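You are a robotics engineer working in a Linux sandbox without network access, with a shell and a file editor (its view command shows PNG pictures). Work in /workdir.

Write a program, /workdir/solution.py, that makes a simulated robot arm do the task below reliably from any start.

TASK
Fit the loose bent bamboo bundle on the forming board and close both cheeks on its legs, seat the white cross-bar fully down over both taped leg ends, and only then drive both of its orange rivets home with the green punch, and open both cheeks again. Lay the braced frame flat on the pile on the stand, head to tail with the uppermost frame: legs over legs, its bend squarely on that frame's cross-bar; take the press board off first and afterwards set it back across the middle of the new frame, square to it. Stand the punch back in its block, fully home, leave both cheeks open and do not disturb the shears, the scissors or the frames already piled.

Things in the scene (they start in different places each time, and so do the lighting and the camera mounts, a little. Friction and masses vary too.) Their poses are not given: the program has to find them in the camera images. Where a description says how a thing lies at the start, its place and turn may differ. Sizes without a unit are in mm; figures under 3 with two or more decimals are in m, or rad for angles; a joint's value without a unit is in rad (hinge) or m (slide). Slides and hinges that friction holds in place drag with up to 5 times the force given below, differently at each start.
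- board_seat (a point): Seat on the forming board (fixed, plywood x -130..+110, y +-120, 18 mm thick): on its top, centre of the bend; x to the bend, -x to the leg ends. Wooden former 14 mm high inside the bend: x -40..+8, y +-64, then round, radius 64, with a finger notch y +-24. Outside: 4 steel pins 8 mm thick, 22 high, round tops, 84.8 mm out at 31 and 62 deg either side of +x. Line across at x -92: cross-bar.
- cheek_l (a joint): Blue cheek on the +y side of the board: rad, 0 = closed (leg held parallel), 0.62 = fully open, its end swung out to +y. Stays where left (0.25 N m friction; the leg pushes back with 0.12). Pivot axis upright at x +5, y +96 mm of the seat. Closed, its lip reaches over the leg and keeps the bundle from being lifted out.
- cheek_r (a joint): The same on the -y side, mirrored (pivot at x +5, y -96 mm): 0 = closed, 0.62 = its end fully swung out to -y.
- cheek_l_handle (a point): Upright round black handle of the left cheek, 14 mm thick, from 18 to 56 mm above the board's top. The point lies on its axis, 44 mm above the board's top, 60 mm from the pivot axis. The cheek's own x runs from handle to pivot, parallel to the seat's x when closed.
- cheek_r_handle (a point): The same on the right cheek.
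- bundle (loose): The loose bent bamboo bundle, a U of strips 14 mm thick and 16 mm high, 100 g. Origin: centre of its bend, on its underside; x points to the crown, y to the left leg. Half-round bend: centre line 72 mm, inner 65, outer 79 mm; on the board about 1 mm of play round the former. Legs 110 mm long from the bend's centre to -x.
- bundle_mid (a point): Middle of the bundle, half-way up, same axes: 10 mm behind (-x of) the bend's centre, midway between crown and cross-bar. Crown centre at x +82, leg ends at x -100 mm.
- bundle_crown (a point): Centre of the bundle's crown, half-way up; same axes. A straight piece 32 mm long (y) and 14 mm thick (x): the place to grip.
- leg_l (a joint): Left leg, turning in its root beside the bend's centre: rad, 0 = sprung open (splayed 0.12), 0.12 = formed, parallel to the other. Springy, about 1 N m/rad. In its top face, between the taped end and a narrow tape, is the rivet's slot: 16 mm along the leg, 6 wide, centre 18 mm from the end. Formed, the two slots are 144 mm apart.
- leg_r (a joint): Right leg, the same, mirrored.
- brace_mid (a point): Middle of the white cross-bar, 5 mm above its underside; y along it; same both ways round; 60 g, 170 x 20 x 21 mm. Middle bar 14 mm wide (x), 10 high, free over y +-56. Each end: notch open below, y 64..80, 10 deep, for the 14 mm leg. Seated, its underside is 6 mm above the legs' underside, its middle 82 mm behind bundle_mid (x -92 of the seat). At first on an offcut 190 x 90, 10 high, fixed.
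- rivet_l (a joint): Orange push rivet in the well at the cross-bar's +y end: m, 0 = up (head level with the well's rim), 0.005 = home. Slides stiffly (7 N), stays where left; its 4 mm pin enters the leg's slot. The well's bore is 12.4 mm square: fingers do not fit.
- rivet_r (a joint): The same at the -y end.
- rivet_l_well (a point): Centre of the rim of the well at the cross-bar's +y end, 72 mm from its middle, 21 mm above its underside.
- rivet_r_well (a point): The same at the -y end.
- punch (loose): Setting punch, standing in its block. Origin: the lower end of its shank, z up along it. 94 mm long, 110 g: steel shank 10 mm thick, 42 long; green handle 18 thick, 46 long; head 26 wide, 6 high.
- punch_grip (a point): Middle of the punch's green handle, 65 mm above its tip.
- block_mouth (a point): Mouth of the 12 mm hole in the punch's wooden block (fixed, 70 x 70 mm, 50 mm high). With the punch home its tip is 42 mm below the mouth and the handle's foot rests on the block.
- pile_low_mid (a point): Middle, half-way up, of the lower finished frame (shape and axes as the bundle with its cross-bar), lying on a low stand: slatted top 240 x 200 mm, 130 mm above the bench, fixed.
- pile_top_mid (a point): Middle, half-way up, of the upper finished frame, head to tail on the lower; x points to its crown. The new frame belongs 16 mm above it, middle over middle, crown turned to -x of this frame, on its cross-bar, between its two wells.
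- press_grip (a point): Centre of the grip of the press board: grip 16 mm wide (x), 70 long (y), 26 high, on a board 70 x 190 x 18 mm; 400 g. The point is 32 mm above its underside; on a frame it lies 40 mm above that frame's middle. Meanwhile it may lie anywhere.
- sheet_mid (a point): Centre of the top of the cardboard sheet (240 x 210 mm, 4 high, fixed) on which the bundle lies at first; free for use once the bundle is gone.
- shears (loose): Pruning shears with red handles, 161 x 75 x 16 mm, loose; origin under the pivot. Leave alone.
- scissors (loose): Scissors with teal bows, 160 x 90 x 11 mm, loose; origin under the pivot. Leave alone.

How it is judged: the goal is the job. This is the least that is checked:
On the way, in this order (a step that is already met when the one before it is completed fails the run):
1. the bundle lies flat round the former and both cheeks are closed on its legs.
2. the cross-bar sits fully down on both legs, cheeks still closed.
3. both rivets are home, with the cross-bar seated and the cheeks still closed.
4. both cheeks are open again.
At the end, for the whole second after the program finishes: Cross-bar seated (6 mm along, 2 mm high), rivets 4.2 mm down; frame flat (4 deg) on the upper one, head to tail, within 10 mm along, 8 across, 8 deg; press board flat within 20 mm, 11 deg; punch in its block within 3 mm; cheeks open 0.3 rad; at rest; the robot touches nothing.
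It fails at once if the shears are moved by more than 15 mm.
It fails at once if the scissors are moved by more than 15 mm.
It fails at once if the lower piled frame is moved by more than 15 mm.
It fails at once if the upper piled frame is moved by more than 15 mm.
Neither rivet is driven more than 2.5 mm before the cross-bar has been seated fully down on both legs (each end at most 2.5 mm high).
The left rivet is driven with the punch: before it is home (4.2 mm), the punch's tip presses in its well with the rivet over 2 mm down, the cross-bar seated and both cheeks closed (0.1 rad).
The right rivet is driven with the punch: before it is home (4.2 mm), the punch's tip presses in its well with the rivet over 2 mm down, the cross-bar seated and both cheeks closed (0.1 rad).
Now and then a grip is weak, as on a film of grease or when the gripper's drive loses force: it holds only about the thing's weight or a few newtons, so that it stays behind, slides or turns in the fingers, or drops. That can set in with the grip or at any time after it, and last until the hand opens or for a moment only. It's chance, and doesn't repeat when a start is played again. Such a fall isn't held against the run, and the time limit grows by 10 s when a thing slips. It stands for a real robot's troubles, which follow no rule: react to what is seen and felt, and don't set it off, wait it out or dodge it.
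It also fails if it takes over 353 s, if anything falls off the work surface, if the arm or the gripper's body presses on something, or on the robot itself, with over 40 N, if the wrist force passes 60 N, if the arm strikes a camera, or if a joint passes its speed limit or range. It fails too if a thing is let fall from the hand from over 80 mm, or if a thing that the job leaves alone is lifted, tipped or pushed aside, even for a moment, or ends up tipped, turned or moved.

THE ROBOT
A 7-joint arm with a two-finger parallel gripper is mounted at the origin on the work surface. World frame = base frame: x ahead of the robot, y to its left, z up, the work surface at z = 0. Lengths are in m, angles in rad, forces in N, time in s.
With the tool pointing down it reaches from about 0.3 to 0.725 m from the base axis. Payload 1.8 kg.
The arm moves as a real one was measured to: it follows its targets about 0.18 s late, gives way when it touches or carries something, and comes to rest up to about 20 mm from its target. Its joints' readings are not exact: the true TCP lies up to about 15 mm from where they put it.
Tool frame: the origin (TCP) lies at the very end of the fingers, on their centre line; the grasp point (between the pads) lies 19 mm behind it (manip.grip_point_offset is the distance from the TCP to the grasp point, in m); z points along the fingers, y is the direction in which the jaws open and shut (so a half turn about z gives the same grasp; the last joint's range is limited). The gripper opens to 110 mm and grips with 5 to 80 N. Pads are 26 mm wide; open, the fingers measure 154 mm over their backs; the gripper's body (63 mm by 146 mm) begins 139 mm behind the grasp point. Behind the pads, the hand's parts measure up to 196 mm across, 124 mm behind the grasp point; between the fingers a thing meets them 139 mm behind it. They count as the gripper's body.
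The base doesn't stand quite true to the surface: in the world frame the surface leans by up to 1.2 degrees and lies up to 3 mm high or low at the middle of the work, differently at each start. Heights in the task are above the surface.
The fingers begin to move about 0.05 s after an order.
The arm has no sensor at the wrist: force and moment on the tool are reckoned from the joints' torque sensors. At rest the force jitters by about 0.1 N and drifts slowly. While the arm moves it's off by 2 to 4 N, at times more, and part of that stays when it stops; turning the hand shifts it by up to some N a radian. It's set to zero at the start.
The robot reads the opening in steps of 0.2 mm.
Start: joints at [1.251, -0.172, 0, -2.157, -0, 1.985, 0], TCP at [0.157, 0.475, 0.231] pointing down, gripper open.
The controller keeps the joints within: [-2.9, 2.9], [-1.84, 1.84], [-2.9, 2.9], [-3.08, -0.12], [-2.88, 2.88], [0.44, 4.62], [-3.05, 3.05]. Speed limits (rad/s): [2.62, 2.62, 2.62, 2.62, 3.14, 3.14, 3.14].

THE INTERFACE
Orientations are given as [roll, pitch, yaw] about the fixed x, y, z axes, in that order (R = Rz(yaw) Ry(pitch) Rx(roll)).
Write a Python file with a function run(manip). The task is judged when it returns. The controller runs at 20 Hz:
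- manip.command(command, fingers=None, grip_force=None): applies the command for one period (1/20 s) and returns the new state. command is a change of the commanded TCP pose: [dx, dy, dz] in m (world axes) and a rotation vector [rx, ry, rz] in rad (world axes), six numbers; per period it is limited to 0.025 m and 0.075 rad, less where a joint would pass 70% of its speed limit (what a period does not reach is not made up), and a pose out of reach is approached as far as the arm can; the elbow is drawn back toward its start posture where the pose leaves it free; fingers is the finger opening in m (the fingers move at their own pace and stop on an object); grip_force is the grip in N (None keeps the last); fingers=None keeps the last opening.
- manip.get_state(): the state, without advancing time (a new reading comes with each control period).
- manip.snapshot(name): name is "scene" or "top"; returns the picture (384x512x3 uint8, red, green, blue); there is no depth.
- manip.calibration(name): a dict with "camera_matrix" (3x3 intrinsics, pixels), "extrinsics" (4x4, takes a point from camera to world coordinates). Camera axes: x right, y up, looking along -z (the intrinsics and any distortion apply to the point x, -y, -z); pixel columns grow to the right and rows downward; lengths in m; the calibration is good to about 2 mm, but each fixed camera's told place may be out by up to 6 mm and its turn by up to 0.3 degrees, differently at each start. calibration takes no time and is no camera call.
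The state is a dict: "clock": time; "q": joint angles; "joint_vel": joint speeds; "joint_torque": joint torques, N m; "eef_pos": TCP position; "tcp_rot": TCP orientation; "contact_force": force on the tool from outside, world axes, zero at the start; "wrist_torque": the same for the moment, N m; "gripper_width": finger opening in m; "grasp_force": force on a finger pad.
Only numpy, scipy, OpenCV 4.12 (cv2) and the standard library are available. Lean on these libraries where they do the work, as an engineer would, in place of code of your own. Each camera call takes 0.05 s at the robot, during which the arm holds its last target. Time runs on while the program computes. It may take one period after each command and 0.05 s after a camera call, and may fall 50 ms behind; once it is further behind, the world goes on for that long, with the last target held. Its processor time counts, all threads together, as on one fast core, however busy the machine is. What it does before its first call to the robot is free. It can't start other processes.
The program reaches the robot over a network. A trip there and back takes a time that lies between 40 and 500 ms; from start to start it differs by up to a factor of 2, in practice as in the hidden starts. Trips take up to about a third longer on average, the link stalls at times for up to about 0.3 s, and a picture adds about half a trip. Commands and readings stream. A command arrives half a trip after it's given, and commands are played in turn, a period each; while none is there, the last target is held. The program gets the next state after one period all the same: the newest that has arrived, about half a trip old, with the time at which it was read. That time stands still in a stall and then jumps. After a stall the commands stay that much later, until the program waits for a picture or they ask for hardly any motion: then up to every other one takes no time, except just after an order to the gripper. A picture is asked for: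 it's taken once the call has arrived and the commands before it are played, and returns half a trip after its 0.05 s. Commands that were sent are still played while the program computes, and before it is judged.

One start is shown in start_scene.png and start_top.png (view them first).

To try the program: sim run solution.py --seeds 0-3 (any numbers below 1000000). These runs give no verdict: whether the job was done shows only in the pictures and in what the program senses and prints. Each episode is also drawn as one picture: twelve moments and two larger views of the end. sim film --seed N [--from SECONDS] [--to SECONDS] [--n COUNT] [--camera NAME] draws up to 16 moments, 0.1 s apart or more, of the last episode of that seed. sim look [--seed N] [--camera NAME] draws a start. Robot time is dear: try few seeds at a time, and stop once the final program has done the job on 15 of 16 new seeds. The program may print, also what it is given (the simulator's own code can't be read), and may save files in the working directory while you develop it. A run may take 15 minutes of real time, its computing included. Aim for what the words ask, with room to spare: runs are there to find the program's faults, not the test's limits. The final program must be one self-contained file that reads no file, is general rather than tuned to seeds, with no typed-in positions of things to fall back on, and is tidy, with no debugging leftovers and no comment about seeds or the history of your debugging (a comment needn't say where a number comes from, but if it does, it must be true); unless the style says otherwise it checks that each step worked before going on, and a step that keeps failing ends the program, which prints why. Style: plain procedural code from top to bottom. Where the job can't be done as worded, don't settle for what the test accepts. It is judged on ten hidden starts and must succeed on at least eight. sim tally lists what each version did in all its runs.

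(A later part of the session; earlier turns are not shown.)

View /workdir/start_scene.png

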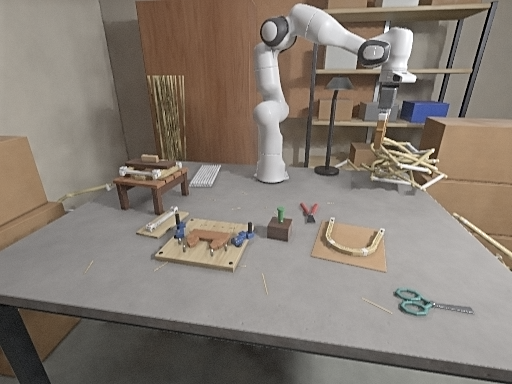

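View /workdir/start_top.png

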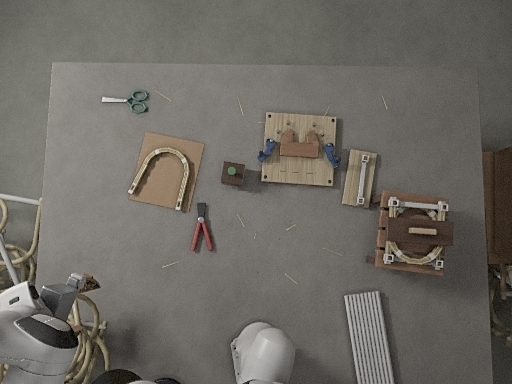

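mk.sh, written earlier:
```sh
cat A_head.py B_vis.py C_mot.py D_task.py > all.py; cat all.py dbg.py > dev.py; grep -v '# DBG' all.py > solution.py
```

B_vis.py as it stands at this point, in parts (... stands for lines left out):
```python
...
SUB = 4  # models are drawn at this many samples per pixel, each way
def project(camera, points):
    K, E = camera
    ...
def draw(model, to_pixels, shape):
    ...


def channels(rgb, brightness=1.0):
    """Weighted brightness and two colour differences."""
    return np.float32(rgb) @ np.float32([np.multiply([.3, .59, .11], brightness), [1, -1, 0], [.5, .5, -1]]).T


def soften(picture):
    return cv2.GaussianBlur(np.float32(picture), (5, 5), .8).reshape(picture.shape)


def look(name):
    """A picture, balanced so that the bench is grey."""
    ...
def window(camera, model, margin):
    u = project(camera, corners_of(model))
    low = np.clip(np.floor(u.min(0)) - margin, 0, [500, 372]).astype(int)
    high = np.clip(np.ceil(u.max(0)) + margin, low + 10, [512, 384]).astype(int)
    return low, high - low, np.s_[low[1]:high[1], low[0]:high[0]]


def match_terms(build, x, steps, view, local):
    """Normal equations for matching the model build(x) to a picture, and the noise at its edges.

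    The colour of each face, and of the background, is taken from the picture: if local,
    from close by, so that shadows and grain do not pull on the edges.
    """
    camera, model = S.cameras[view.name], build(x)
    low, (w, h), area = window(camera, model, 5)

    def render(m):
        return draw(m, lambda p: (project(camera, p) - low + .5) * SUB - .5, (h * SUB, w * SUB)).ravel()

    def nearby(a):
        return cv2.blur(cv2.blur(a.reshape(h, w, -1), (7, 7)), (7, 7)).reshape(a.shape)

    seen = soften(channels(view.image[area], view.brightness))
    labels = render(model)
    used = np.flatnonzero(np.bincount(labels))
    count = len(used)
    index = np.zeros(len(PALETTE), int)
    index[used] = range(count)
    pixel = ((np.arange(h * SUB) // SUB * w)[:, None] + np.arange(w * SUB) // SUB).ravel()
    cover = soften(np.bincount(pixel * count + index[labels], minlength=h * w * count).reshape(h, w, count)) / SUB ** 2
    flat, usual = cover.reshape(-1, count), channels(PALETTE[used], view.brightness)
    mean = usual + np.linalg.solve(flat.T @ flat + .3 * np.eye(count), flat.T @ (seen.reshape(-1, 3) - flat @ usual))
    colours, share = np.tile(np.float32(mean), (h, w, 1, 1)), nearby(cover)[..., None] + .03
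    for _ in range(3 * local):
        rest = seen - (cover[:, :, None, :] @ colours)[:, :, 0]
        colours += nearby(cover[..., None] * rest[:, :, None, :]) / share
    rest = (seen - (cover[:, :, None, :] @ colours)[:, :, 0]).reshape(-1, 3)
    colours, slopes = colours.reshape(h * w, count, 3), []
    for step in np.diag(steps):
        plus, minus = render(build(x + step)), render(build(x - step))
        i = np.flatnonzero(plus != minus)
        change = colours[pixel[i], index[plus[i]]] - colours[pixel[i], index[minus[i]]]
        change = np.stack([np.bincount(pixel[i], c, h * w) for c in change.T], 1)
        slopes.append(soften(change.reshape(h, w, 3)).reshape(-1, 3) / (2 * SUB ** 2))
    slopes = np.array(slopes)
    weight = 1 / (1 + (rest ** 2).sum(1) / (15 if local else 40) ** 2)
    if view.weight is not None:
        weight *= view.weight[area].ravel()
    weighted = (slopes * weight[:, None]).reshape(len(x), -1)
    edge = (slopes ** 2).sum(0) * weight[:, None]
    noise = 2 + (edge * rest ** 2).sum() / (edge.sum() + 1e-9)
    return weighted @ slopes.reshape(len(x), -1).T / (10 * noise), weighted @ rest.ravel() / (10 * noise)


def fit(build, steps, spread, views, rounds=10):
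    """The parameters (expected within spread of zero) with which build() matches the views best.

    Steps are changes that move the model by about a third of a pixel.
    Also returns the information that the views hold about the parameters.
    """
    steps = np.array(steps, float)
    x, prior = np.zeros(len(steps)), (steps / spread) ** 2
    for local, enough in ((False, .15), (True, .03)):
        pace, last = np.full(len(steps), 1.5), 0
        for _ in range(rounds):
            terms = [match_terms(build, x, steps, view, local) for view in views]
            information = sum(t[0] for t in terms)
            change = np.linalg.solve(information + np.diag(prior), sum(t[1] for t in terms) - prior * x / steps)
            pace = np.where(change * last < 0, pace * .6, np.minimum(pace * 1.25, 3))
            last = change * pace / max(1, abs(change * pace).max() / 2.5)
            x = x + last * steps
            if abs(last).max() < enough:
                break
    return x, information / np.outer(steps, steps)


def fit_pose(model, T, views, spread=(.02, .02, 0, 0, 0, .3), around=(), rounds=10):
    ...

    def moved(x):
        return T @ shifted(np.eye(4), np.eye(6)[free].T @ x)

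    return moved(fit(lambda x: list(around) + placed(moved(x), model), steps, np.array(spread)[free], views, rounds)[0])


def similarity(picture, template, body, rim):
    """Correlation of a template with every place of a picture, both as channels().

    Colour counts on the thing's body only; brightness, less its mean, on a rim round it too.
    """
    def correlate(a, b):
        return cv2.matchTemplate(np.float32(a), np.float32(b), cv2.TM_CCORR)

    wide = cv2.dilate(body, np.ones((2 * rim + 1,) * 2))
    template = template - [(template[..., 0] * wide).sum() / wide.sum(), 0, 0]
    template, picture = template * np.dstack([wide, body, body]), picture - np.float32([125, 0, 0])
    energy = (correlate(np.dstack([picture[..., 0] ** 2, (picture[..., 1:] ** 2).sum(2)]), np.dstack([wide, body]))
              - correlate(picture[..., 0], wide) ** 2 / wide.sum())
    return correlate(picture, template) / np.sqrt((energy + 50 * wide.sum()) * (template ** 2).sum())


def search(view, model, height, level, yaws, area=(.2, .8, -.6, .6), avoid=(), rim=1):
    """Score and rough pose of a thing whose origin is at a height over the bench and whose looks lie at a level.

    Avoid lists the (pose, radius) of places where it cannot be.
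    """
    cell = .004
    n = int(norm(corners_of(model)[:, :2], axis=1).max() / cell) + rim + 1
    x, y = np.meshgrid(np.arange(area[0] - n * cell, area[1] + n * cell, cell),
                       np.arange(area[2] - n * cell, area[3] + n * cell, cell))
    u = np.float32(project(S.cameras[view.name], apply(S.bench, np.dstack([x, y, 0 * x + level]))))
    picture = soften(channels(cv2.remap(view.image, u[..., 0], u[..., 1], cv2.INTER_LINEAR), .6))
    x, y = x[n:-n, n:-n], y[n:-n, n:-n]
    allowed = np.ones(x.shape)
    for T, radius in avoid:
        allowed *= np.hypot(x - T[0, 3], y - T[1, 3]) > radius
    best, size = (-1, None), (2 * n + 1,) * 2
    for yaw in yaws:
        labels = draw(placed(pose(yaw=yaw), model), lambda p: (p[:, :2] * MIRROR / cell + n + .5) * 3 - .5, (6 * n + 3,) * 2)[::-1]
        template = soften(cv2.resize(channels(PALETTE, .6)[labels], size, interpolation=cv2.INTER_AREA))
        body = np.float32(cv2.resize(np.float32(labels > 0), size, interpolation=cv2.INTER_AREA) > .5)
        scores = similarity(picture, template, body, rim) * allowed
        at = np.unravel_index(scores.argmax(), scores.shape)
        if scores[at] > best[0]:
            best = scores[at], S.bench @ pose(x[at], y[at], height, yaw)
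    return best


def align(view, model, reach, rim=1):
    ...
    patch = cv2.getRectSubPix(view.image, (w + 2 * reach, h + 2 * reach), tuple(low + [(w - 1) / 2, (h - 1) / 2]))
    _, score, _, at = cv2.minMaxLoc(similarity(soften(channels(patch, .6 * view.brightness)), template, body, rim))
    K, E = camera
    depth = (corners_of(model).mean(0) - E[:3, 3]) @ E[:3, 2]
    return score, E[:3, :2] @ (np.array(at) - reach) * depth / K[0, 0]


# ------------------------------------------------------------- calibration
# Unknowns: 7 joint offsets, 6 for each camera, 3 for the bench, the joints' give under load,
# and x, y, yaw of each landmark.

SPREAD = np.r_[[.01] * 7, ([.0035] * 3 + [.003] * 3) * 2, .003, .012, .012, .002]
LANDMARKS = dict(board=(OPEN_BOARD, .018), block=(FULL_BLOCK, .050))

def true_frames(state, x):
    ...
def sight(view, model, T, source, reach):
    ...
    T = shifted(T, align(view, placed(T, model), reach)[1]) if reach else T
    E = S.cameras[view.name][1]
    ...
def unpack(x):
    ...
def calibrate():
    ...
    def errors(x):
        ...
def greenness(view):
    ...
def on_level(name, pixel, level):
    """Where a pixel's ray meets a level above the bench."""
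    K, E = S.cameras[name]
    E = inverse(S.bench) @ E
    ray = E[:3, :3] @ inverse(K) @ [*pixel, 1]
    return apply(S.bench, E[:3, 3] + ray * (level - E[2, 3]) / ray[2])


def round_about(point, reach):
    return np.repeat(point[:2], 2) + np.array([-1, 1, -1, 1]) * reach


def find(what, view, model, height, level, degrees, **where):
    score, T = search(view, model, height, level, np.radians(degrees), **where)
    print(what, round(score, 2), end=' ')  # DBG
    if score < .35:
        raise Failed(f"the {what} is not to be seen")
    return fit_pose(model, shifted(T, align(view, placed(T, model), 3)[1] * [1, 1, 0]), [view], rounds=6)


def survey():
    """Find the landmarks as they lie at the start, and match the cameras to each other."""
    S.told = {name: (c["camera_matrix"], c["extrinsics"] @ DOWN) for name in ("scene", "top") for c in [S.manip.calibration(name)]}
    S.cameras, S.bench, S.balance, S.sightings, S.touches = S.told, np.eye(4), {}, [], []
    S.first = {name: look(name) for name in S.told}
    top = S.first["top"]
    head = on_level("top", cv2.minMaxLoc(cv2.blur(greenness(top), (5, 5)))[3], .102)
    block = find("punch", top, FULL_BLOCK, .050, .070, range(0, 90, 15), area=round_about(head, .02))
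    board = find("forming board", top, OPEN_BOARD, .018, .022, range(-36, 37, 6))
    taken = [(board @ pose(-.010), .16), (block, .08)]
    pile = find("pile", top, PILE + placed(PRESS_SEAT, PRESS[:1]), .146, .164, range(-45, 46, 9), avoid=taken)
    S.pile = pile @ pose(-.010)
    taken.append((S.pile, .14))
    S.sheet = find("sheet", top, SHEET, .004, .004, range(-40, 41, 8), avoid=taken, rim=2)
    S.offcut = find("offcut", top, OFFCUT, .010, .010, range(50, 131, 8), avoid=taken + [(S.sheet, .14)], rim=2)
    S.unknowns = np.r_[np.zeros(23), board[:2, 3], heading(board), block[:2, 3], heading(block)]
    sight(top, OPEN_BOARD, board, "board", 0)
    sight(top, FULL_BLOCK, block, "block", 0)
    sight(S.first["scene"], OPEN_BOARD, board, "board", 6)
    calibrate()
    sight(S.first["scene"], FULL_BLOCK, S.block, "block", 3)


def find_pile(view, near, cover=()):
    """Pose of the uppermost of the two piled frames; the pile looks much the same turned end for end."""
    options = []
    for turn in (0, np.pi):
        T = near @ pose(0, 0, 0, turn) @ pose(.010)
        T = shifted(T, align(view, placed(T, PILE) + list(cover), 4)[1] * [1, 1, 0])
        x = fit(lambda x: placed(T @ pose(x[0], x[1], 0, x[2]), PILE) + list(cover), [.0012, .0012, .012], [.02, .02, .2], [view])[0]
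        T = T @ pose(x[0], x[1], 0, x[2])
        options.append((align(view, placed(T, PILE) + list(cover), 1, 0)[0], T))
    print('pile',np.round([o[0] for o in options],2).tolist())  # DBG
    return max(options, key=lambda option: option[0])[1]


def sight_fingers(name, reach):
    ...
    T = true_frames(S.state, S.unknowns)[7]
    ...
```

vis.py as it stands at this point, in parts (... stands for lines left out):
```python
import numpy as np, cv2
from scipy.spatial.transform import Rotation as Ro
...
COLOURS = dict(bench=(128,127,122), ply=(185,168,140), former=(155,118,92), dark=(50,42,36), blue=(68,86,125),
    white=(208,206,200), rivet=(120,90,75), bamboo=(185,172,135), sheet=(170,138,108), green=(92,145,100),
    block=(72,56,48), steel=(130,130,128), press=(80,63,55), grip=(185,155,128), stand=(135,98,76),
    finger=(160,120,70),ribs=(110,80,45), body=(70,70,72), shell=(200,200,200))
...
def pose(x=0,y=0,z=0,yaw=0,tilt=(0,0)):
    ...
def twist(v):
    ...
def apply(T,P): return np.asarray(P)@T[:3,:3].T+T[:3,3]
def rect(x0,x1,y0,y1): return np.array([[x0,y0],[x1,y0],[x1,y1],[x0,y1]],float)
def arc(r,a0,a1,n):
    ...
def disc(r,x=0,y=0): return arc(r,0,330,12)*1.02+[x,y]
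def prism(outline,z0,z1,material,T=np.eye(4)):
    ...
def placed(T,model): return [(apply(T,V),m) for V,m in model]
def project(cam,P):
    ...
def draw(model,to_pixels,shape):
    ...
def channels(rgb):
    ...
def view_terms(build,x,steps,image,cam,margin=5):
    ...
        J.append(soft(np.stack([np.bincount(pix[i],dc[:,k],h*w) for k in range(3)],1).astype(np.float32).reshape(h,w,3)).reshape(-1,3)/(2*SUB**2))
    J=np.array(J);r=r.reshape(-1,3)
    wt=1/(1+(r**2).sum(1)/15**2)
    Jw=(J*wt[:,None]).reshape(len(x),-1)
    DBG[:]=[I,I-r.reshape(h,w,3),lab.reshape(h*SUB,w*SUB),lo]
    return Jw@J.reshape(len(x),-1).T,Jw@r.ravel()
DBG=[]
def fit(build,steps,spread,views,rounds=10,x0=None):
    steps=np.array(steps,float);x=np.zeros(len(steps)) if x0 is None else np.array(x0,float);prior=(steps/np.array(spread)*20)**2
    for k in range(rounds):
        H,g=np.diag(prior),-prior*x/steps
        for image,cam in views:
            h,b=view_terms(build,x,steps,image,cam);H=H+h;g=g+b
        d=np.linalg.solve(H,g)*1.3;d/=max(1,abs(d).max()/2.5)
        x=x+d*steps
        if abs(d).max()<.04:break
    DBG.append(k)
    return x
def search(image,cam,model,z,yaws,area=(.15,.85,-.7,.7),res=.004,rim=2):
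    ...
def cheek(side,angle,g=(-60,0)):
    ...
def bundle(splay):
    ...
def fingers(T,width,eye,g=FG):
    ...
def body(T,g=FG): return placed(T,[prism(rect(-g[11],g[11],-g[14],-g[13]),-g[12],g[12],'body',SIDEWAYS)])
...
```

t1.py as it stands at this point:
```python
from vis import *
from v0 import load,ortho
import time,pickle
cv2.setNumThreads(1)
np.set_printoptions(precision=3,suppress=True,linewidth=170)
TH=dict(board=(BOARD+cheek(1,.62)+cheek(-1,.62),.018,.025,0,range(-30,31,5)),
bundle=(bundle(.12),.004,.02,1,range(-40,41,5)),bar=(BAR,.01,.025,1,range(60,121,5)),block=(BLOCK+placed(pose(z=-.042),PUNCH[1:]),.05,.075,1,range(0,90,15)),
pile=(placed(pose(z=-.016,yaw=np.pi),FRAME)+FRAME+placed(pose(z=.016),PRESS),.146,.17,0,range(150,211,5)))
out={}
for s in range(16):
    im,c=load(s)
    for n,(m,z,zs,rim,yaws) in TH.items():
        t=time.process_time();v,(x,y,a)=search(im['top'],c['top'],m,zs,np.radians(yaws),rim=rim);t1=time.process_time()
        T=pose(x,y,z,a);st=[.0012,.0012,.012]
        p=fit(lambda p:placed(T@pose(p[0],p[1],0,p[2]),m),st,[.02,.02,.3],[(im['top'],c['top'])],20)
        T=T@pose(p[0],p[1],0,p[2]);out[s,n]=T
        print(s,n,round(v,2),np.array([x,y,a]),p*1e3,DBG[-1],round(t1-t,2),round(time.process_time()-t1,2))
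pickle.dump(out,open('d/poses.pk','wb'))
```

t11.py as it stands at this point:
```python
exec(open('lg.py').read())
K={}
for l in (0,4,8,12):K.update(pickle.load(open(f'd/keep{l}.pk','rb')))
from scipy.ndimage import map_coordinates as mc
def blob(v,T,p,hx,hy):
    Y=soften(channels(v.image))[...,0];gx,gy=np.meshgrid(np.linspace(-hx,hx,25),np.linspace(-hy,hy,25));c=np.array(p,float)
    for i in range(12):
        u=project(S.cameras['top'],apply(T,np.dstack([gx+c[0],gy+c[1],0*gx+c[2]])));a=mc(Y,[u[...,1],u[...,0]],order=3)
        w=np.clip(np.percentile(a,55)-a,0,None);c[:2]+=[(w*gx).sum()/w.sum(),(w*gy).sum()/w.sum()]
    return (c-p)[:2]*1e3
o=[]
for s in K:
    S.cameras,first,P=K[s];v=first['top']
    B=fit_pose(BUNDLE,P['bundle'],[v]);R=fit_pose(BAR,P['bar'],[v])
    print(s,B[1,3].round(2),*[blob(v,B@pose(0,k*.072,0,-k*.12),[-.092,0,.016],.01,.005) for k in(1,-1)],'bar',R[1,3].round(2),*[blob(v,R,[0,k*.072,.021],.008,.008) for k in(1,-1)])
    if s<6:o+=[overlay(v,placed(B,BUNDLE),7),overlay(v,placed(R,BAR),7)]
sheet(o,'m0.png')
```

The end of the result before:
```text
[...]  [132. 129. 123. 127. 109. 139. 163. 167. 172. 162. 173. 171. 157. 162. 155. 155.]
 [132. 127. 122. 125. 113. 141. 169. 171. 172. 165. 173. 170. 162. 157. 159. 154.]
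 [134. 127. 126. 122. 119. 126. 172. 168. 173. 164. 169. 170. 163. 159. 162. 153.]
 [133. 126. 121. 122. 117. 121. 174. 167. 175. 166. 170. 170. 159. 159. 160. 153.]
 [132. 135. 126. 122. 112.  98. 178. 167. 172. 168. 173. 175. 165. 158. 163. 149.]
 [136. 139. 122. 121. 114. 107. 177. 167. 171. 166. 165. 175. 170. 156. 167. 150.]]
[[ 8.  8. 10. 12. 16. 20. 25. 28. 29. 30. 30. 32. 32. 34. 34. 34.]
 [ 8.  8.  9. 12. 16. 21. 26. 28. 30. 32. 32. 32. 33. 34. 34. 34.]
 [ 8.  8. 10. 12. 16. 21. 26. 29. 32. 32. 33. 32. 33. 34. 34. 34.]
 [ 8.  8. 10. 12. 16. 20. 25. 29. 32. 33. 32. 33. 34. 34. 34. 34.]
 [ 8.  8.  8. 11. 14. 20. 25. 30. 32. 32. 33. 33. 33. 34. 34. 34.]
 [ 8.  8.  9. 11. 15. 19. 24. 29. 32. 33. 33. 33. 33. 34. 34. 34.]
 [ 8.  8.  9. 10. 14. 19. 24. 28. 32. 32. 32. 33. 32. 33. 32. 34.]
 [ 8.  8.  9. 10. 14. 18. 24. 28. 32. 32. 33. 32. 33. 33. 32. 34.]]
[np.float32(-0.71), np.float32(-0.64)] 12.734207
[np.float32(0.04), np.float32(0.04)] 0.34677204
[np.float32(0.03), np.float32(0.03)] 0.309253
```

```bash
cd /workdir; python3 - <<'E'
s=open('B_vis.py').read()
a=s.index("def match_terms");b=s.index("def fit(build")
s=s[:a]+'''def explain(seen, cover, usual, local):
    """Colours, per pixel and label, that explain what is seen, and the rest that they leave.

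    Local colours follow shadows and grain, so that these do not pull on the edges.
    """
    flat = cover.reshape(-1, len(usual))
    gap = flat.T @ (seen.reshape(len(flat), -1) - flat @ usual)
    colours = np.tile(np.float32(usual + np.linalg.solve(flat.T @ flat + .3 * np.eye(len(usual)), gap)), seen.shape[:2] + (1, 1))
    rest = seen - (cover[:, :, None, :] @ colours)[:, :, 0]
    for radius, purity in LOC if local else ():
        say = (cover ** purity)[..., None]
        colours += blur(say * rest[:, :, None, :], radius) / (blur(say, radius) + EPS)
        rest = seen - (cover[:, :, None, :] @ colours)[:, :, 0]
    return colours.reshape(len(flat), len(usual), -1), rest.reshape(len(flat), -1)


def match_terms(build, x, steps, view, local):
    """Normal equations for matching the model build(x) to a picture."""
    camera, model = S.cameras[view.name], build(x)
    low, (w, h), area = window(camera, model, 5)

    def render(m):
        return draw(m, lambda p: (project(camera, p) - low + .5) * SUB - .5, (h * SUB, w * SUB)).ravel()

    labels = render(model)
    used = np.flatnonzero(np.bincount(labels))
    index = np.zeros(len(PALETTE), int)
    index[used] = range(len(used))
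    pixel = ((np.arange(h * SUB) // SUB * w)[:, None] + np.arange(w * SUB) // SUB).ravel()
    cover = np.bincount(pixel * len(used) + index[labels], minlength=h * w * len(used)).reshape(h, w, -1) / SUB ** 2
    changes = []
    for step in np.diag(steps):
        plus, minus = render(build(x + step)), render(build(x - step))
        i = np.flatnonzero(plus != minus)
        changes.append((pixel[i], index[plus[i]], index[minus[i]]))
    seen, usual = channels(view.image[area], view.brightness), channels(PALETTE[used], view.brightness)
    slopes, rests = [], []
    # The camera sharpens brightness and blurs colour.
    for band, picture_blur, model_blur in ((np.s_[:1], PB, .75), (np.s_[1:], .3, 1.6)):
        colours, rest = explain(blur(seen[..., band], picture_blur), blur(cover, model_blur), usual[:, band], local)
        raw = [[np.bincount(at, c, h * w) for c in (colours[at, new] - colours[at, old]).T] for at, new, old in changes]
        slopes.append(blur(np.transpose(raw, (2, 0, 1)).reshape(h, w, -1), model_blur).reshape(h * w, len(x), -1))
        rests.append(rest)
    slopes, rest = np.dstack(slopes).transpose(1, 0, 2) / (2 * SUB ** 2), np.hstack(rests)
    weight = 1 / (1 + (rest ** 2).sum(1) / (15 if local else 40) ** 2)
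    if view.weight is not None:
        weight *= view.weight[area].ravel()
    edge = (slopes ** 2).sum(0) * weight[:, None]
    noise = 2 + (edge * rest ** 2).sum() / (edge.sum() + 1e-9)
    weighted = (slopes * weight[:, None]).reshape(len(x), -1) / (10 * noise)
    return weighted @ slopes.reshape(len(x), -1).T, weighted @ rest.ravel()


'''+s[b:]
a=s.index("def soften");b=s.index("def look")
s=s[:a]+'''def blur(picture, radius=.8):
    flat = np.ascontiguousarray(picture, np.float32).reshape(picture.shape[:2] + (-1,))
    return cv2.GaussianBlur(flat, (2 * int(2 * radius + 1) + 1,) * 2, radius).reshape(picture.shape)


'''+s[b:]
s=s.replace("soften(","blur(").replace("SUB = 4 ","LOC=((3,1),(3,1),(1.2,3),(1.2,3));EPS=.03;PB=.9\nSUB = 4 ")
open('B_vis.py','w').write(s)
s=open('t11.py').read().replace('soften','blur')
s=s[:s.index("o=[]")]+'''import time
LOC,EPS,PB=eval(sys.argv[1]);r=[];t=time.process_time()
for s in K:
    S.cameras,first,P=K[s];v=first['top']
    B=fit_pose(BUNDLE,P['bundle'],[v]);R=fit_pose(BAR,P['bar'],[v])
    r.append([B[1,3],*np.mean([blob(v,B@pose(0,k*.072,0,-k*.12),[-.092,0,.016],.01,.005) for k in(1,-1)],0),R[1,3],*np.mean([blob(v,R,[0,k*.072,.021],.008,.008) for k in(1,-1)],0)])
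r=np.array(r);p=r[:,0]>0;q=r[:,3]>0;q2=~q;q2[1]=False
print(sys.argv[1].ljust(50),'bundle',r[p,1:3].mean(0),r[~p,1:3].mean(0),r[:,1:3].std(0),'bar',r[q,4:].mean(0),r[q2,4:].mean(0),r[q|q2,4:].std(0),round(time.process_time()-t,1))
'''
open('t11.py','w').write(s)
E
sh mk.sh; export OMP_NUM_THREADS=1 OPENBLAS_NUM_THREADS=1
printf '%s\n' '(((3,1),(3,1)),.03,.9)' '(((3,1),(3,1),(1.2,3),(1.2,3)),.03,.9)' '(((3,1),(1.2,3),(1.2,3),(1.2,3)),.01,.9)' '(((2,1),(1.,5),(1.,5)),.01,.9)' '(((3,1),(1.2,1),(1.2,1)),.03,.9)' '(((3,1),(1.2,3),(1.2,3)),.03,1.05)' '(((3,1),(1.2,3),(1.2,3)),.03,.75)' '(((1.5,3),(1.5,3),(1.5,3)),.01,.9)' | xargs -d'\n' -P4 -n1 python3 t11.py
```

```text
(((3,1),(3,1)),.03,.9)                             bundle [0.1  2.68] [ 0.08 -0.63] [0.55 1.71] bar [-0.4   0.29] [-1.37  0.35] [0.72 0.79] 9.0
(((2,1),(1.,5),(1.,5)),.01,.9)                     bundle [0.16 1.83] [0.33 0.05] [0.64 0.97] bar [-0.11  0.26] [-0.68  0.33] [0.49 0.59] 9.2
(((3,1),(3,1),(1.2,3),(1.2,3)),.03,.9)             bundle [-0.05  1.63] [0.26 0.03] [0.61 0.88] bar [-0.23  0.3 ] [-0.78  0.37] [0.49 0.43] 9.9
(((3,1),(1.2,3),(1.2,3),(1.2,3)),.01,.9)           bundle [-0.03  1.24] [0.33 0.14] [0.66 0.65] bar [-0.22  0.28] [-0.68  0.25] [0.45 0.55] 10.5
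(((3,1),(1.2,3),(1.2,3)),.03,1.05)                 bundle [0.14 2.12] [ 0.1  -0.13] [0.58 1.2 ] bar [-0.31  0.41] [-0.91  0.55] [0.51 0.45] 8.6
(((3,1),(1.2,1),(1.2,1)),.03,.9)                   bundle [0.08 1.72] [ 0.28 -0.08] [0.58 0.93] bar [-0.21  0.02] [-0.85  0.42] [0.51 0.83] 9.0
(((3,1),(1.2,3),(1.2,3)),.03,.75)                  bundle [0.08 1.6 ] [ 0.3  -0.07] [0.61 0.87] bar [-0.29  0.07] [-0.86  0.19] [0.52 0.51] 8.9
(((1.5,3),(1.5,3),(1.5,3)),.01,.9)                 bundle [-0.01  1.51] [0.23 0.13] [0.6  0.75] bar [-0.3   0.01] [-0.8   0.34] [0.48 0.73] 9.0
```

```bash
cd /workdir; sed -i 's/((False, .15), (True, .03))/((False, .2), (True, EN))/; s/np.minimum(pace \* 1.25, 3)/np.minimum(pace * GR, PM)/; s/^LOC=/EN=.03;GR=1.25;PM=3;LOC=/' B_vis.py; sh mk.sh
sed -i 's/LOC,EPS,PB=eval(sys.argv\[1\])/LOC=((3,1),(1.2,3),(1.2,3),(1.2,3));EPS=.01;exec(sys.argv[1])/' t11.py
export OMP_NUM_THREADS=1 OPENBLAS_NUM_THREADS=1
F='fl=lambda m:[(np.vstack([c[len(c)//2:]]*2),l) for c,l in m];BUNDLE=fl(BUNDLE);BAR=fl(BAR)'
printf '%s\n' 'EN=.02;GR=1.6;PM=8' 'EN=.02;GR=1.6;PM=8;PB=.75' 'EN=.02;GR=1.6;PM=8;PB=.6' "EN=.02;GR=1.6;PM=8;$F" 'EN=.02;GR=1.6;PM=8;SUB=6' 'EN=.02;GR=1.6;PM=8;LOC=((3,1),(1.2,3),(1.2,3));EPS=.005' 'EN=.02;GR=1.6;PM=8;LOC=((2,3),(1.,3),(1.,3));EPS=.005' 'EN=.01;GR=1.6;PM=8;fit_pose.__defaults__=fit_pose.__defaults__[:2]+(25,)'| xargs -d'\n' -P4 -n1 python3 t11.py
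```

```text
EN=.02;GR=1.6;PM=8;PB=.75                          bundle [-0.07  1.03] [0.41 0.05] [0.67 0.56] bar [-0.37 -0.15] [-0.67  0.02] [0.43 0.64] 9.2
EN=.02;GR=1.6;PM=8;fl=lambda m:[(np.vstack([c[len(c)//2:]]*2),l) for c,l in m];BUNDLE=fl(BUNDLE);BAR=fl(BAR) bundle [-0.19  0.7 ] [ 0.46 -0.21] [0.72 0.52] bar [-0.62  0.11] [-0.52  0.57] [0.87 0.99] 9.8
EN=.02;GR=1.6;PM=8                                 bundle [-0.01  1.14] [0.35 0.08] [0.61 0.61] bar [-0.2   0.25] [-0.62  0.2 ] [0.42 0.49] 9.9
EN=.02;GR=1.6;PM=8;PB=.6                           bundle [-0.    0.86] [ 0.52 -0.03] [0.69 0.51] bar [-0.52 -0.07] [-0.76 -0.14] [0.48 0.65] 10.4
EN=.02;GR=1.6;PM=8;LOC=((2,3),(1.,3),(1.,3));EPS=.005 bundle [0.02 1.24] [0.35 0.08] [0.63 0.65] bar [-0.3   0.02] [-0.7   0.15] [0.48 0.61] 9.3
EN=.02;GR=1.6;PM=8;LOC=((3,1),(1.2,3),(1.2,3));EPS=.005 bundle [-0.16  1.44] [0.33 0.09] [0.61 0.73] bar [-0.26  0.23] [-0.75  0.39] [0.47 0.36] 10.1
EN=.02;GR=1.6;PM=8;SUB=6                           bundle [-0.02  1.17] [0.35 0.22] [0.63 0.54] bar [-0.25  0.9 ] [-0.57  0.48] [0.46 1.46] 11.5
EN=.01;GR=1.6;PM=8;fit_pose.__defaults__=fit_pose.__defaults__[:2]+(25,) bundle [-0.14  1.07] [0.33 0.09] [0.65 0.55] bar [-0.2   0.19] [-0.65  0.24] [0.41 0.43] 13.6
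```

```bash
cd /workdir; python3 - <<'E'
s=open('B_vis.py').read()
import re
s=re.sub(r"EN=.03.*\n","",s)
s=s.replace("LOC if local","((3, 1), (1.2, 3), (1.2, 3), (1.2, 3)) if local").replace("+ EPS)","+ .01)").replace("PB, .75",".85, .75").replace("(True, EN)","(True, .02)").replace("pace * GR, PM","pace * 1.6, 6")
s=s.replace("        say = (cover","        vote = (cover").replace("blur(say *","blur(vote *").replace("blur(say,","blur(vote,")
s=s.replace('''    Colour counts on the thing's body only; brightness, less its mean, on a rim round it too.
    """''','''    Colour counts on the thing's body only; brightness, relative to its surroundings, on a rim round it too.
    """
    def relative(a):
        light = np.log(a[..., 0] + 5)
        return np.dstack([G * (light - blur(light, SG)), a[..., 1:]])
''')
s=s.replace("    wide = cv2.dilate(body, np.ones((2 * rim + 1,) * 2))\n","    picture, template = relative(picture), relative(template)\n    wide = cv2.dilate(body, np.ones((2 * rim + 1,) * 2))\n")
s=s.replace("    template, picture = template * np.dstack([wide, body, body]), picture - np.float32([125, 0, 0])","    template = template * np.dstack([wide, body, body])")
s=s.replace("SUB = 4 ","G=100;SG=2.5\nSUB = 4 ")
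open('B_vis.py','w').write(s)
E
sh mk.sh; cat > t13.py <<'E'
exec(open('lg.py').read())
K={}
for l in (0,4,8,12):K.update(pickle.load(open(f'd/keep{l}.pk','rb')))
rim=1;exec(sys.argv[1]);out=[]
for s in (0,1,2,3,5,9,12,14):
    S.cameras,first,P=K[s];v=first['top'];S.bench=P['board']@inverse(pose(*P['board'][:2,3],.018,heading(P['board'])));av=[(P['press'],.15)]
    a,T=search(v,BAR,.01,.027,np.radians(np.arange(0,180,5)),avoid=av,rim=rim);b,_=search(v,BAR,.01,.027,np.radians(np.arange(0,180,5)),avoid=av+[(T,.008)],rim=rim)
    c,U=search(v,BUNDLE,.004,.02,np.radians(np.arange(0,360,8)),avoid=av,rim=rim);d,_=search(v,BUNDLE,.004,.02,np.radians(np.arange(0,360,8)),avoid=av+[(U,.02)],rim=rim)
    out.append('%.2f/%.2f(%2d) %.2f/%.2f(%d)'%(a,b,norm(T[:2,3]-P['bar'][:2,3])*1e3,c,d,norm(U[:2,3]-P['bundle'][:2,3])*1e3))
print(sys.argv[1].ljust(18),' | '.join(out))
E
export OMP_NUM_THREADS=1 OPENBLAS_NUM_THREADS=1;printf '%s\n' 'G=100;SG=2.5' 'G=200;SG=1.5' 'G=200;SG=1' 'G=200;SG=1.5;rim=0' | xargs -d'\n' -P4 -n1 python3 t13.py
```

```text
G=200;SG=1.5;rim=0 0.59/0.55( 1) 0.84/0.83(2) | 0.57/0.55(394) 0.86/0.82(1) | 0.62/0.55(455) 0.84/0.83(2) | 0.57/0.52( 1) 0.82/0.81(295) | 0.59/0.58(123) 0.84/0.83(3) | 0.55/0.55(468) 0.82/0.82(430) | 0.54/0.51( 2) 0.81/0.80(351) | 0.60/0.59(248) 0.83/0.80(458)
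G=200;SG=1.5       0.64/0.51( 1) 0.82/0.74(2) | 0.52/0.52(18) 0.83/0.74(1) | 0.59/0.48( 2) 0.79/0.76(2) | 0.61/0.43( 1) 0.75/0.74(295) | 0.60/0.47( 3) 0.80/0.76(3) | 0.58/0.48( 2) 0.76/0.75(1) | 0.56/0.50( 2) 0.74/0.73(351) | 0.64/0.43( 2) 0.74/0.73(458)
G=200;SG=1         0.58/0.50( 1) 0.84/0.81(2) | 0.49/0.47(131) 0.85/0.81(1) | 0.49/0.43( 2) 0.83/0.82(2) | 0.53/0.44( 1) 0.80/0.80(295) | 0.55/0.42( 3) 0.84/0.82(3) | 0.55/0.46( 2) 0.82/0.81(430) | 0.55/0.44( 2) 0.80/0.79(351) | 0.56/0.48( 2) 0.80/0.80(458)
G=100;SG=2.5       0.61/0.51( 1) 0.84/0.80(2) | 0.49/0.47( 1) 0.85/0.79(2) | 0.54/0.47( 2) 0.82/0.81(2) | 0.60/0.47( 1) 0.79/0.79(1) | 0.56/0.48( 3) 0.85/0.80(3) | 0.53/0.46( 2) 0.82/0.81(1) | 0.52/0.49( 2) 0.80/0.79(1) | 0.61/0.47( 2) 0.80/0.79(2)
```

```bash
cd /workdir; python3 - <<'E'
s=open('B_vis.py').read()
s=s.replace("        return np.dstack([G * (light - blur(light, SG)), a[..., 1:]])","        return np.dstack([G * np.clip(light - blur(light, SG),-CL,CL), a[..., 1:]*CW])").replace("G=100;","G=200;CW=0;CL=1;CELL=.004;").replace("cell = .004","cell = CELL")
open('B_vis.py','w').write(s)
E
sh mk.sh;export OMP_NUM_THREADS=1 OPENBLAS_NUM_THREADS=1;printf '%s\n' 'SG=2.5' 'SG=1.5' 'SG=2;rim=2' 'SG=2;CL=.08' 'SG=2.5;CELL=.003' 'SG=2.5;CELL=.003;CL=.08' 'SG=2;CW=.3' 'SG=2;CL=.08;CW=.3'| xargs -d'\n' -P4 -n1 python3 t13.py
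```

```text
SG=2;CL=.08        0.61/0.56( 1) 0.76/0.31(2) | 0.59/0.59( 1) 0.73/0.33(1) | 0.63/0.59( 2) 0.77/0.31(2) | 0.61/0.57( 1) 0.64/0.29(1) | 0.61/0.59( 3) 0.66/0.32(3) | 0.63/0.62(297) 0.65/0.33(1) | 0.59/0.56(438) 0.63/0.32(1) | 0.65/0.53( 2) 0.60/0.37(1)
SG=2;rim=2         0.65/0.63( 1) 0.74/0.40(2) | 0.62/0.56(219) 0.77/0.37(1) | 0.67/0.63( 2) 0.75/0.38(2) | 0.64/0.64( 1) 0.68/0.39(1) | 0.64/0.63(569) 0.65/0.40(3) | 0.65/0.59(244) 0.63/0.38(1) | 0.65/0.63(438) 0.65/0.37(1) | 0.69/0.61( 2) 0.66/0.38(3)
SG=1.5             0.64/0.60( 1) 0.69/0.36(2) | 0.57/0.53( 1) 0.69/0.40(1) | 0.63/0.57( 2) 0.70/0.34(2) | 0.64/0.53( 1) 0.52/0.33(1) | 0.60/0.56( 3) 0.56/0.36(3) | 0.61/0.58(244) 0.50/0.35(1) | 0.56/0.53(438) 0.52/0.33(4) | 0.67/0.52( 2) 0.55/0.36(3)
SG=2.5             0.67/0.63( 1) 0.76/0.36(2) | 0.65/0.60( 1) 0.74/0.35(1) | 0.68/0.63( 2) 0.76/0.35(2) | 0.71/0.61( 1) 0.64/0.34(1) | 0.63/0.62(569) 0.64/0.39(3) | 0.66/0.60(244) 0.60/0.38(1) | 0.64/0.60(438) 0.63/0.38(1) | 0.73/0.60( 2) 0.60/0.40(3)
SG=2;CW=.3         0.67/0.62( 1) 0.75/0.39(2) | 0.62/0.56( 1) 0.74/0.39(1) | 0.66/0.60( 2) 0.74/0.38(2) | 0.68/0.57( 1) 0.61/0.38(1) | 0.62/0.59( 3) 0.64/0.41(3) | 0.63/0.58(244) 0.60/0.41(1) | 0.60/0.55(438) 0.60/0.38(1) | 0.71/0.57( 2) 0.60/0.38(3)
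SG=2;CL=.08;CW=.3  0.61/0.54( 1) 0.79/0.41(2) | 0.59/0.55( 1) 0.76/0.44(1) | 0.62/0.56( 2) 0.79/0.43(2) | 0.61/0.55( 1) 0.68/0.38(1) | 0.61/0.56( 3) 0.70/0.41(3) | 0.59/0.58(297) 0.69/0.40(1) | 0.57/0.54(438) 0.67/0.44(1) | 0.64/0.51( 2) 0.65/0.38(1)
SG=2.5;CELL=.003   0.72/0.57( 0) 0.68/0.37(2) | 0.60/0.59( 1) 0.69/0.44(2) | 0.65/0.55( 1) 0.68/0.41(2) | 0.66/0.54( 1) 0.50/0.38(3) | 0.65/0.52( 2) 0.62/0.39(2) | 0.60/0.59(245) 0.46/0.38(3) | 0.63/0.54( 1) 0.50/0.39(1) | 0.74/0.57( 1) 0.51/0.39(4)
SG=2.5;CELL=.003;CL=.08 0.67/0.55( 2) 0.74/0.31(2) | 0.61/0.57(14) 0.70/0.34(2) | 0.63/0.53( 1) 0.76/0.32(2) | 0.60/0.48( 4) 0.56/0.26(3) | 0.64/0.55( 2) 0.68/0.30(2) | 0.58/0.57( 0) 0.58/0.30(3) | 0.61/0.54( 1) 0.63/0.31(1) | 0.68/0.47( 1) 0.59/0.33(1)
```

```bash
cd /workdir; W='BAR=[prism(rect(-7,7,-L,L),10,10,"white")]+[p for s in(1,-1) for p in(prism(rect(-10.5,10.5,61.5*s,82.5*s),21,21,"white"),prism(rect(-6,6,66*s,78*s),21,21,"dark"))]'; sed -i 's/sys.argv\[1\].ljust(18)/sys.argv[1][:36].ljust(36)/' t13.py
export OMP_NUM_THREADS=1 OPENBLAS_NUM_THREADS=1;printf '%s\n' "L=1;SG=2.5;CELL=.003;CL=.12;$W" "L=60;SG=2.5;CELL=.003;CL=.12;$W" "L=15;SG=2;CL=.12;CW=.2;$W" "L=15;SG=2.5;CELL=.003;CL=.2;CW=.2;$W" | xargs -d'\n' -P4 -n1 python3 t13.py
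```

```text
L=15;SG=2;CL=.12;CW=.2;BAR=[prism(re 0.50/0.47( 2) 0.79/0.34(2) | 0.50/0.49(325) 0.77/0.36(1) | 0.51/0.49(106) 0.79/0.35(2) | 0.58/0.48( 1) 0.66/0.34(1) | 0.48/0.48(261) 0.68/0.37(3) | 0.50/0.50(220) 0.67/0.38(1) | 0.49/0.47(220) 0.65/0.38(1) | 0.57/0.54( 2) 0.63/0.38(3)
L=60;SG=2.5;CELL=.003;CL=.12;BAR=[pr 0.75/0.54( 0) 0.76/0.33(2) | 0.67/0.60(14) 0.72/0.33(2) | 0.65/0.57( 1) 0.78/0.33(2) | 0.69/0.48( 1) 0.59/0.30(3) | 0.66/0.53( 2) 0.69/0.32(2) | 0.64/0.59( 0) 0.58/0.33(3) | 0.61/0.54( 1) 0.63/0.32(1) | 0.76/0.54( 1) 0.59/0.34(1)
L=15;SG=2.5;CELL=.003;CL=.2;CW=.2;BA 0.65/0.50( 0) 0.74/0.33(2) | 0.55/0.54(18) 0.74/0.39(2) | 0.64/0.54( 1) 0.76/0.37(2) | 0.64/0.51( 1) 0.58/0.34(3) | 0.56/0.56( 2) 0.68/0.37(2) | 0.60/0.53( 3) 0.56/0.37(3) | 0.61/0.55( 1) 0.60/0.34(1) | 0.66/0.56( 1) 0.58/0.32(1)
L=1;SG=2.5;CELL=.003;CL=.12;BAR=[pri 0.63/0.55( 0) 0.76/0.33(2) | 0.64/0.57(76) 0.72/0.33(2) | 0.63/0.56( 1) 0.78/0.33(2) | 0.60/0.55( 1) 0.59/0.30(3) | 0.60/0.58(261) 0.69/0.32(2) | 0.57/0.54(542) 0.58/0.33(3) | 0.53/0.53(282) 0.63/0.32(1) | 0.62/0.55( 1) 0.59/0.34(1)
```

```bash
cd /workdir; python3 - <<'E'
s=open('B_vis.py').read()
import re
s=re.sub(r"G=200;.*\n","",s)
a=s.index("def similarity");b=s.index("# ------------------------------------------------------------- calibration")
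s=s[:a]+'''def similarity(picture, labels, thin, brightness=1.0):
    """Correlation of a model, drawn at three samples per pixel, with every place of a picture.

    Brightness counts on the thing and on a rim round it, colour on the thing only.
    A thin thing is known by how it stands out from its surroundings more than by its colour.
    """
    def looks(rgb):
        a = blur(channels(rgb))
        if not thin:
            return (a - [125, 0, 0]) * [.6 * brightness, 1, 1]
        light = np.log(a[..., 0] + 5)
        return np.dstack([200 * np.clip(light - blur(light, 2.5), -.12, .12), .2 * a[..., 1:]])

    def correlate(a, b):
        return cv2.matchTemplate(np.float32(a), np.float32(b), cv2.TM_CCORR)

    def shrunk(a):
        return cv2.resize(np.float32(a), None, fx=1 / 3, fy=1 / 3, interpolation=cv2.INTER_AREA)

    picture, template, body = looks(picture), looks(shrunk(PALETTE[labels])), np.float32(shrunk(labels > 0) > .5)
    wide = cv2.dilate(body, np.ones((3, 3)))
    template = (template - [(template[..., 0] * wide).sum() / wide.sum(), 0, 0]) * np.dstack([wide, body, body])
    energy = (correlate(np.dstack([picture[..., 0] ** 2, (picture[..., 1:] ** 2).sum(2)]), np.dstack([wide, body]))
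              - correlate(picture[..., 0], wide) ** 2 / wide.sum())
    return correlate(picture, template) / np.sqrt((energy + 50 * wide.sum()) * (template ** 2).sum())


def search(view, model, height, degrees, area, avoid, thin):
    """Yield rough poses of a thing with its origin at a height over the bench, the best first.

    Avoid lists the (pose, radius) of places where it cannot be.
    """
    cell, corners = .003 if thin else .004, corners_of(model)
    n = int(norm(corners[:, :2], axis=1).max() / cell) + 2
    x, y = np.meshgrid(np.arange(area[0] - n * cell, area[1] + n * cell, cell),
                       np.arange(area[2] - n * cell, area[3] + n * cell, cell))
    level = height + np.percentile(corners[:, 2], 65)
    u = np.float32(project(S.cameras[view.name], apply(S.bench, np.dstack([x, y, 0 * x + level]))))
    picture = cv2.remap(view.image, u[..., 0], u[..., 1], cv2.INTER_LINEAR)
    x, y, yaws = x[n:-n, n:-n], y[n:-n, n:-n], np.radians(degrees)
    scores = np.array([similarity(picture, draw(placed(pose(yaw=yaw), model), lambda p: (p[:, :2] * MIRROR / cell + n + .5) * 3 - .5,
                                                (6 * n + 3,) * 2)[::-1], thin) for yaw in yaws])
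    best = scores.max(0)
    for T, radius in avoid:
        best[np.hypot(x - T[0, 3], y - T[1, 3]) < radius] = -1
    while True:
        at = np.unravel_index(best.argmax(), best.shape)
        yield S.bench @ pose(x[at], y[at], height, yaws[scores[:, at[0], at[1]].argmax()])
        best[np.hypot(x - x[at], y - y[at]) < .008] = -1


def align(view, model, reach, thin=False):
    """Score and shift across the line of sight with which a placed model matches best, within reach pixels."""
    K, E = camera = S.cameras[view.name]
    low, (w, h), _ = window(camera, model, 3)
    labels = draw(model, lambda p: (project(camera, p) - low + .5) * 3 - .5, (3 * h, 3 * w))
    if not labels.any():
        return 0.0, np.zeros(3)
    patch = cv2.getRectSubPix(view.image, (w + 2 * reach, h + 2 * reach), tuple(low + [(w - 1) / 2, (h - 1) / 2]))
    _, score, _, at = cv2.minMaxLoc(similarity(patch, labels, thin, view.brightness))
    depth = (corners_of(model).mean(0) - E[:3, 3]) @ E[:3, 2]
    return score, E[:3, :2] @ (np.array(at) - reach) * depth / K[0, 0]


def round_about(T, reach):
    return np.repeat(T[:2, 3], 2) + np.array([-1, 1, -1, 1]) * reach


def find(what, view, model, height, degrees, area=(.2, .8, -.6, .6), avoid=(), thin=False, tries=1):
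    """Pose of a thing that lies flat, from the top picture."""
    options = []
    for _, T in zip(range(tries), search(view, model, height, degrees, area, avoid, thin)):
        if not thin:
            T = shifted(T, align(view, placed(T, model), 3)[1] * [1, 1, 0])
        T = fit_pose(model, T, [view], rounds=10 if thin else 5)
        options.append((align(view, placed(T, model), 0, thin)[0], T))
    score, T = max(options, key=lambda option: option[0])
    print(what, np.round([o[0] for o in options], 2), end=' ')  # DBG
    if score < .4:
        raise Failed(f"the {what} is not to be seen")
    return T


'''+s[b:]
a=s.index("def round_about(point");b=s.index("def survey");s=s[:a]+s[b:]
s=s.replace("head = on_level(\"top\", cv2.minMaxLoc(cv2.blur(greenness(top), (5, 5)))[3], .102)","head = pose(*on_level(\"top\", cv2.minMaxLoc(cv2.blur(greenness(top), (5, 5)))[3], .102))")
s=s.replace(".050, .070,",".050,").replace(".018, .022,",".018,").replace(".146, .164,",".146,").replace(".004, .004,",".004,").replace(".010, .010,",".010,").replace(", rim=2","").replace("list(cover), 1, 0)","list(cover), 1)")
open('B_vis.py','w').write(s)
E
sh mk.sh; cat > t13.py <<'E'
exec(open('lg.py').read())
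import time;cv2.setNumThreads(1)
K={}
for l in (0,4,8,12):K.update(pickle.load(open(f'd/keep{l}.pk','rb')))
for s in range(int(sys.argv[1]),16,4):
    im,c=pickle.load(open(f'd/s{s}.pk','rb'));S.manip=SimpleNamespace(calibration=lambda n:c[n],snapshot=lambda n:im[n][0]);t=time.process_time();survey();calibrate();P=K[s][2];v=S.first['top']
    print('\n ',s,round(time.process_time()-t,1),[int(norm(a[:2,3]-P[b][:2,3])*1e3) for a,b in((S.board,'board'),(S.block,'block'),(S.sheet,'sheet'),(S.offcut,'offcut'),(S.pile,'press'))],end=' ');t=time.process_time()
    T=find('bar',v,BAR,.01,range(0,180,5),avoid=[(S.pile,.15)],thin=True,tries=6);print(int(norm(T[:2,3]-P['bar'][:2,3])*1e3),round(time.process_time()-t,1),end=' ')
    T=find('bundle',v,BUNDLE,.004,range(-48,49,6),round_about(S.sheet,.07),thin=True);print(int(norm(T[:2,3]-P['bundle'][:2,3])*1e3))
E
export OMP_NUM_THREADS=1 OPENBLAS_NUM_THREADS=1; for l in 0 1 2 3; do python3 t13.py $l > o$l.txt 2>&1 & done; wait; cat o0.txt o1.txt o2.txt o3.txt
```

```text
punch [0.84] forming board [0.91] pile [0.76] sheet [0.89] offcut [0.75] 
  0 4.4 [3, 4, 2, 1, 1] bar [ 0.77  0.59 -0.44 -0.36  0.48  0.48] 3 2.8 bundle [0.84] 3
punch [0.83] forming board [0.88] pile [0.7] sheet [0.81] offcut [0.74] 
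  4 4.2 [1, 2, 2, 1, 3] bar [0.75 0.6  0.55 0.38 0.21 0.75] 1 2.6 bundle [0.84] 2
punch [0.85] forming board [0.88] pile [0.74] sheet [0.87] offcut [0.68] 
  8 4.3 [2, 2, 0, 3, 2] bar [0.78 0.5  0.52 0.75 0.49 0.52] 3 2.7 bundle [0.83] 1
punch [0.79] forming board [0.89] pile [0.59] sheet [0.9] offcut [0.77] 
  12 3.7 [1, 0, 2, 1, 3] bar [0.65 0.6  0.55 0.6  0.52 0.57] 1 2.2 bundle [0.82] 1
punch [0.73] forming board [0.9] pile [0.59] sheet [0.94] offcut [0.81] 
  1 4.1 [0, 1, 4, 3, 3] bar [0.67 0.61 0.59 0.53 0.37 0.49] 14 2.7 bundle [0.86] 0
punch [0.83] forming board [0.88] pile [0.63] sheet [0.9] offcut [0.74] 
  5 3.6 [2, 2, 1, 0, 4] bar [0.67 0.6  0.55 0.61 0.52 0.33] 2 2.3 bundle [0.85] 3
punch [0.76] forming board [0.89] pile [0.55] sheet [0.93] offcut [0.82] 
  9 3.9 [2, 3, 8, 7, 6] bar [0.6  0.65 0.61 0.56 0.57 0.59] 2 2.4 bundle [0.87] 1
punch [0.81] forming board [0.91] pile [0.62] sheet [0.91] offcut [0.76] 
  13 3.7 [2, 1, 2, 2, 5] bar [0.63 0.57 0.66 0.58 0.38 0.42] 2 2.3 bundle [0.83] 2
punch [0.83] forming board [0.89] pile [0.72] sheet [0.85] offcut [0.79] 
  2 3.9 [2, 2, 3, 5, 7] bar [ 0.78  0.63  0.46  0.78 -0.46  0.47] 1 2.5 bundle [0.82] 2
punch [0.76] forming board [0.9] pile [0.71] sheet [0.86] offcut [0.79] 
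  6 3.8 [0, 0, 1, 1, 9] bar [0.75 0.52 0.27 0.56 0.75 0.  ] 0 2.3 bundle [0.81] 1
punch [0.78] forming board [0.91] pile [0.74] sheet [0.89] offcut [0.79] 
  10 4.1 [0, 0, 1, 1, 5] bar [0.78 0.56 0.6  0.49 0.45 0.45] 0 2.6 bundle [0.84] 1
punch [0.79] forming board [0.88] pile [0.59] sheet [0.89] offcut [0.67] 
  14 3.9 [3, 4, 3, 1, 5] bar [0.73 0.58 0.5  0.4  0.5  0.14] 3 2.5 bundle [0.81] 4
punch [0.81] forming board [0.9] pile [0.63] sheet [0.89] offcut [0.64] 
  3 4.0 [1, 1, 3, 11, 8] bar [0.72 0.61 0.53 0.05 0.41 0.45] 3 2.6 bundle [0.82] 1
punch [0.87] forming board [0.91] pile [0.65] sheet [0.89] offcut [0.75] 
  7 4.0 [3, 1, 1, 0, 5] bar [ 0.77  0.62  0.52 -0.24  0.45  0.02] 3 2.5 bundle [0.79] 1
punch [0.78] forming board [0.91] pile [0.69] sheet [0.89] offcut [0.8] 
  11 4.4 [2, 3, 1, 1, 6] bar [ 0.8   0.43 -0.54  0.81  0.53 -0.54] 3 2.5 bundle [0.84] 3
punch [0.76] forming board [0.91] pile [0.73] sheet [0.92] offcut [0.83] 
  15 4.3 [1, 0, 1, 1, 2] bar [ 0.76  0.77  0.47  0.5   0.4  -0.42] 0 2.6 bundle [0.83] 1
```

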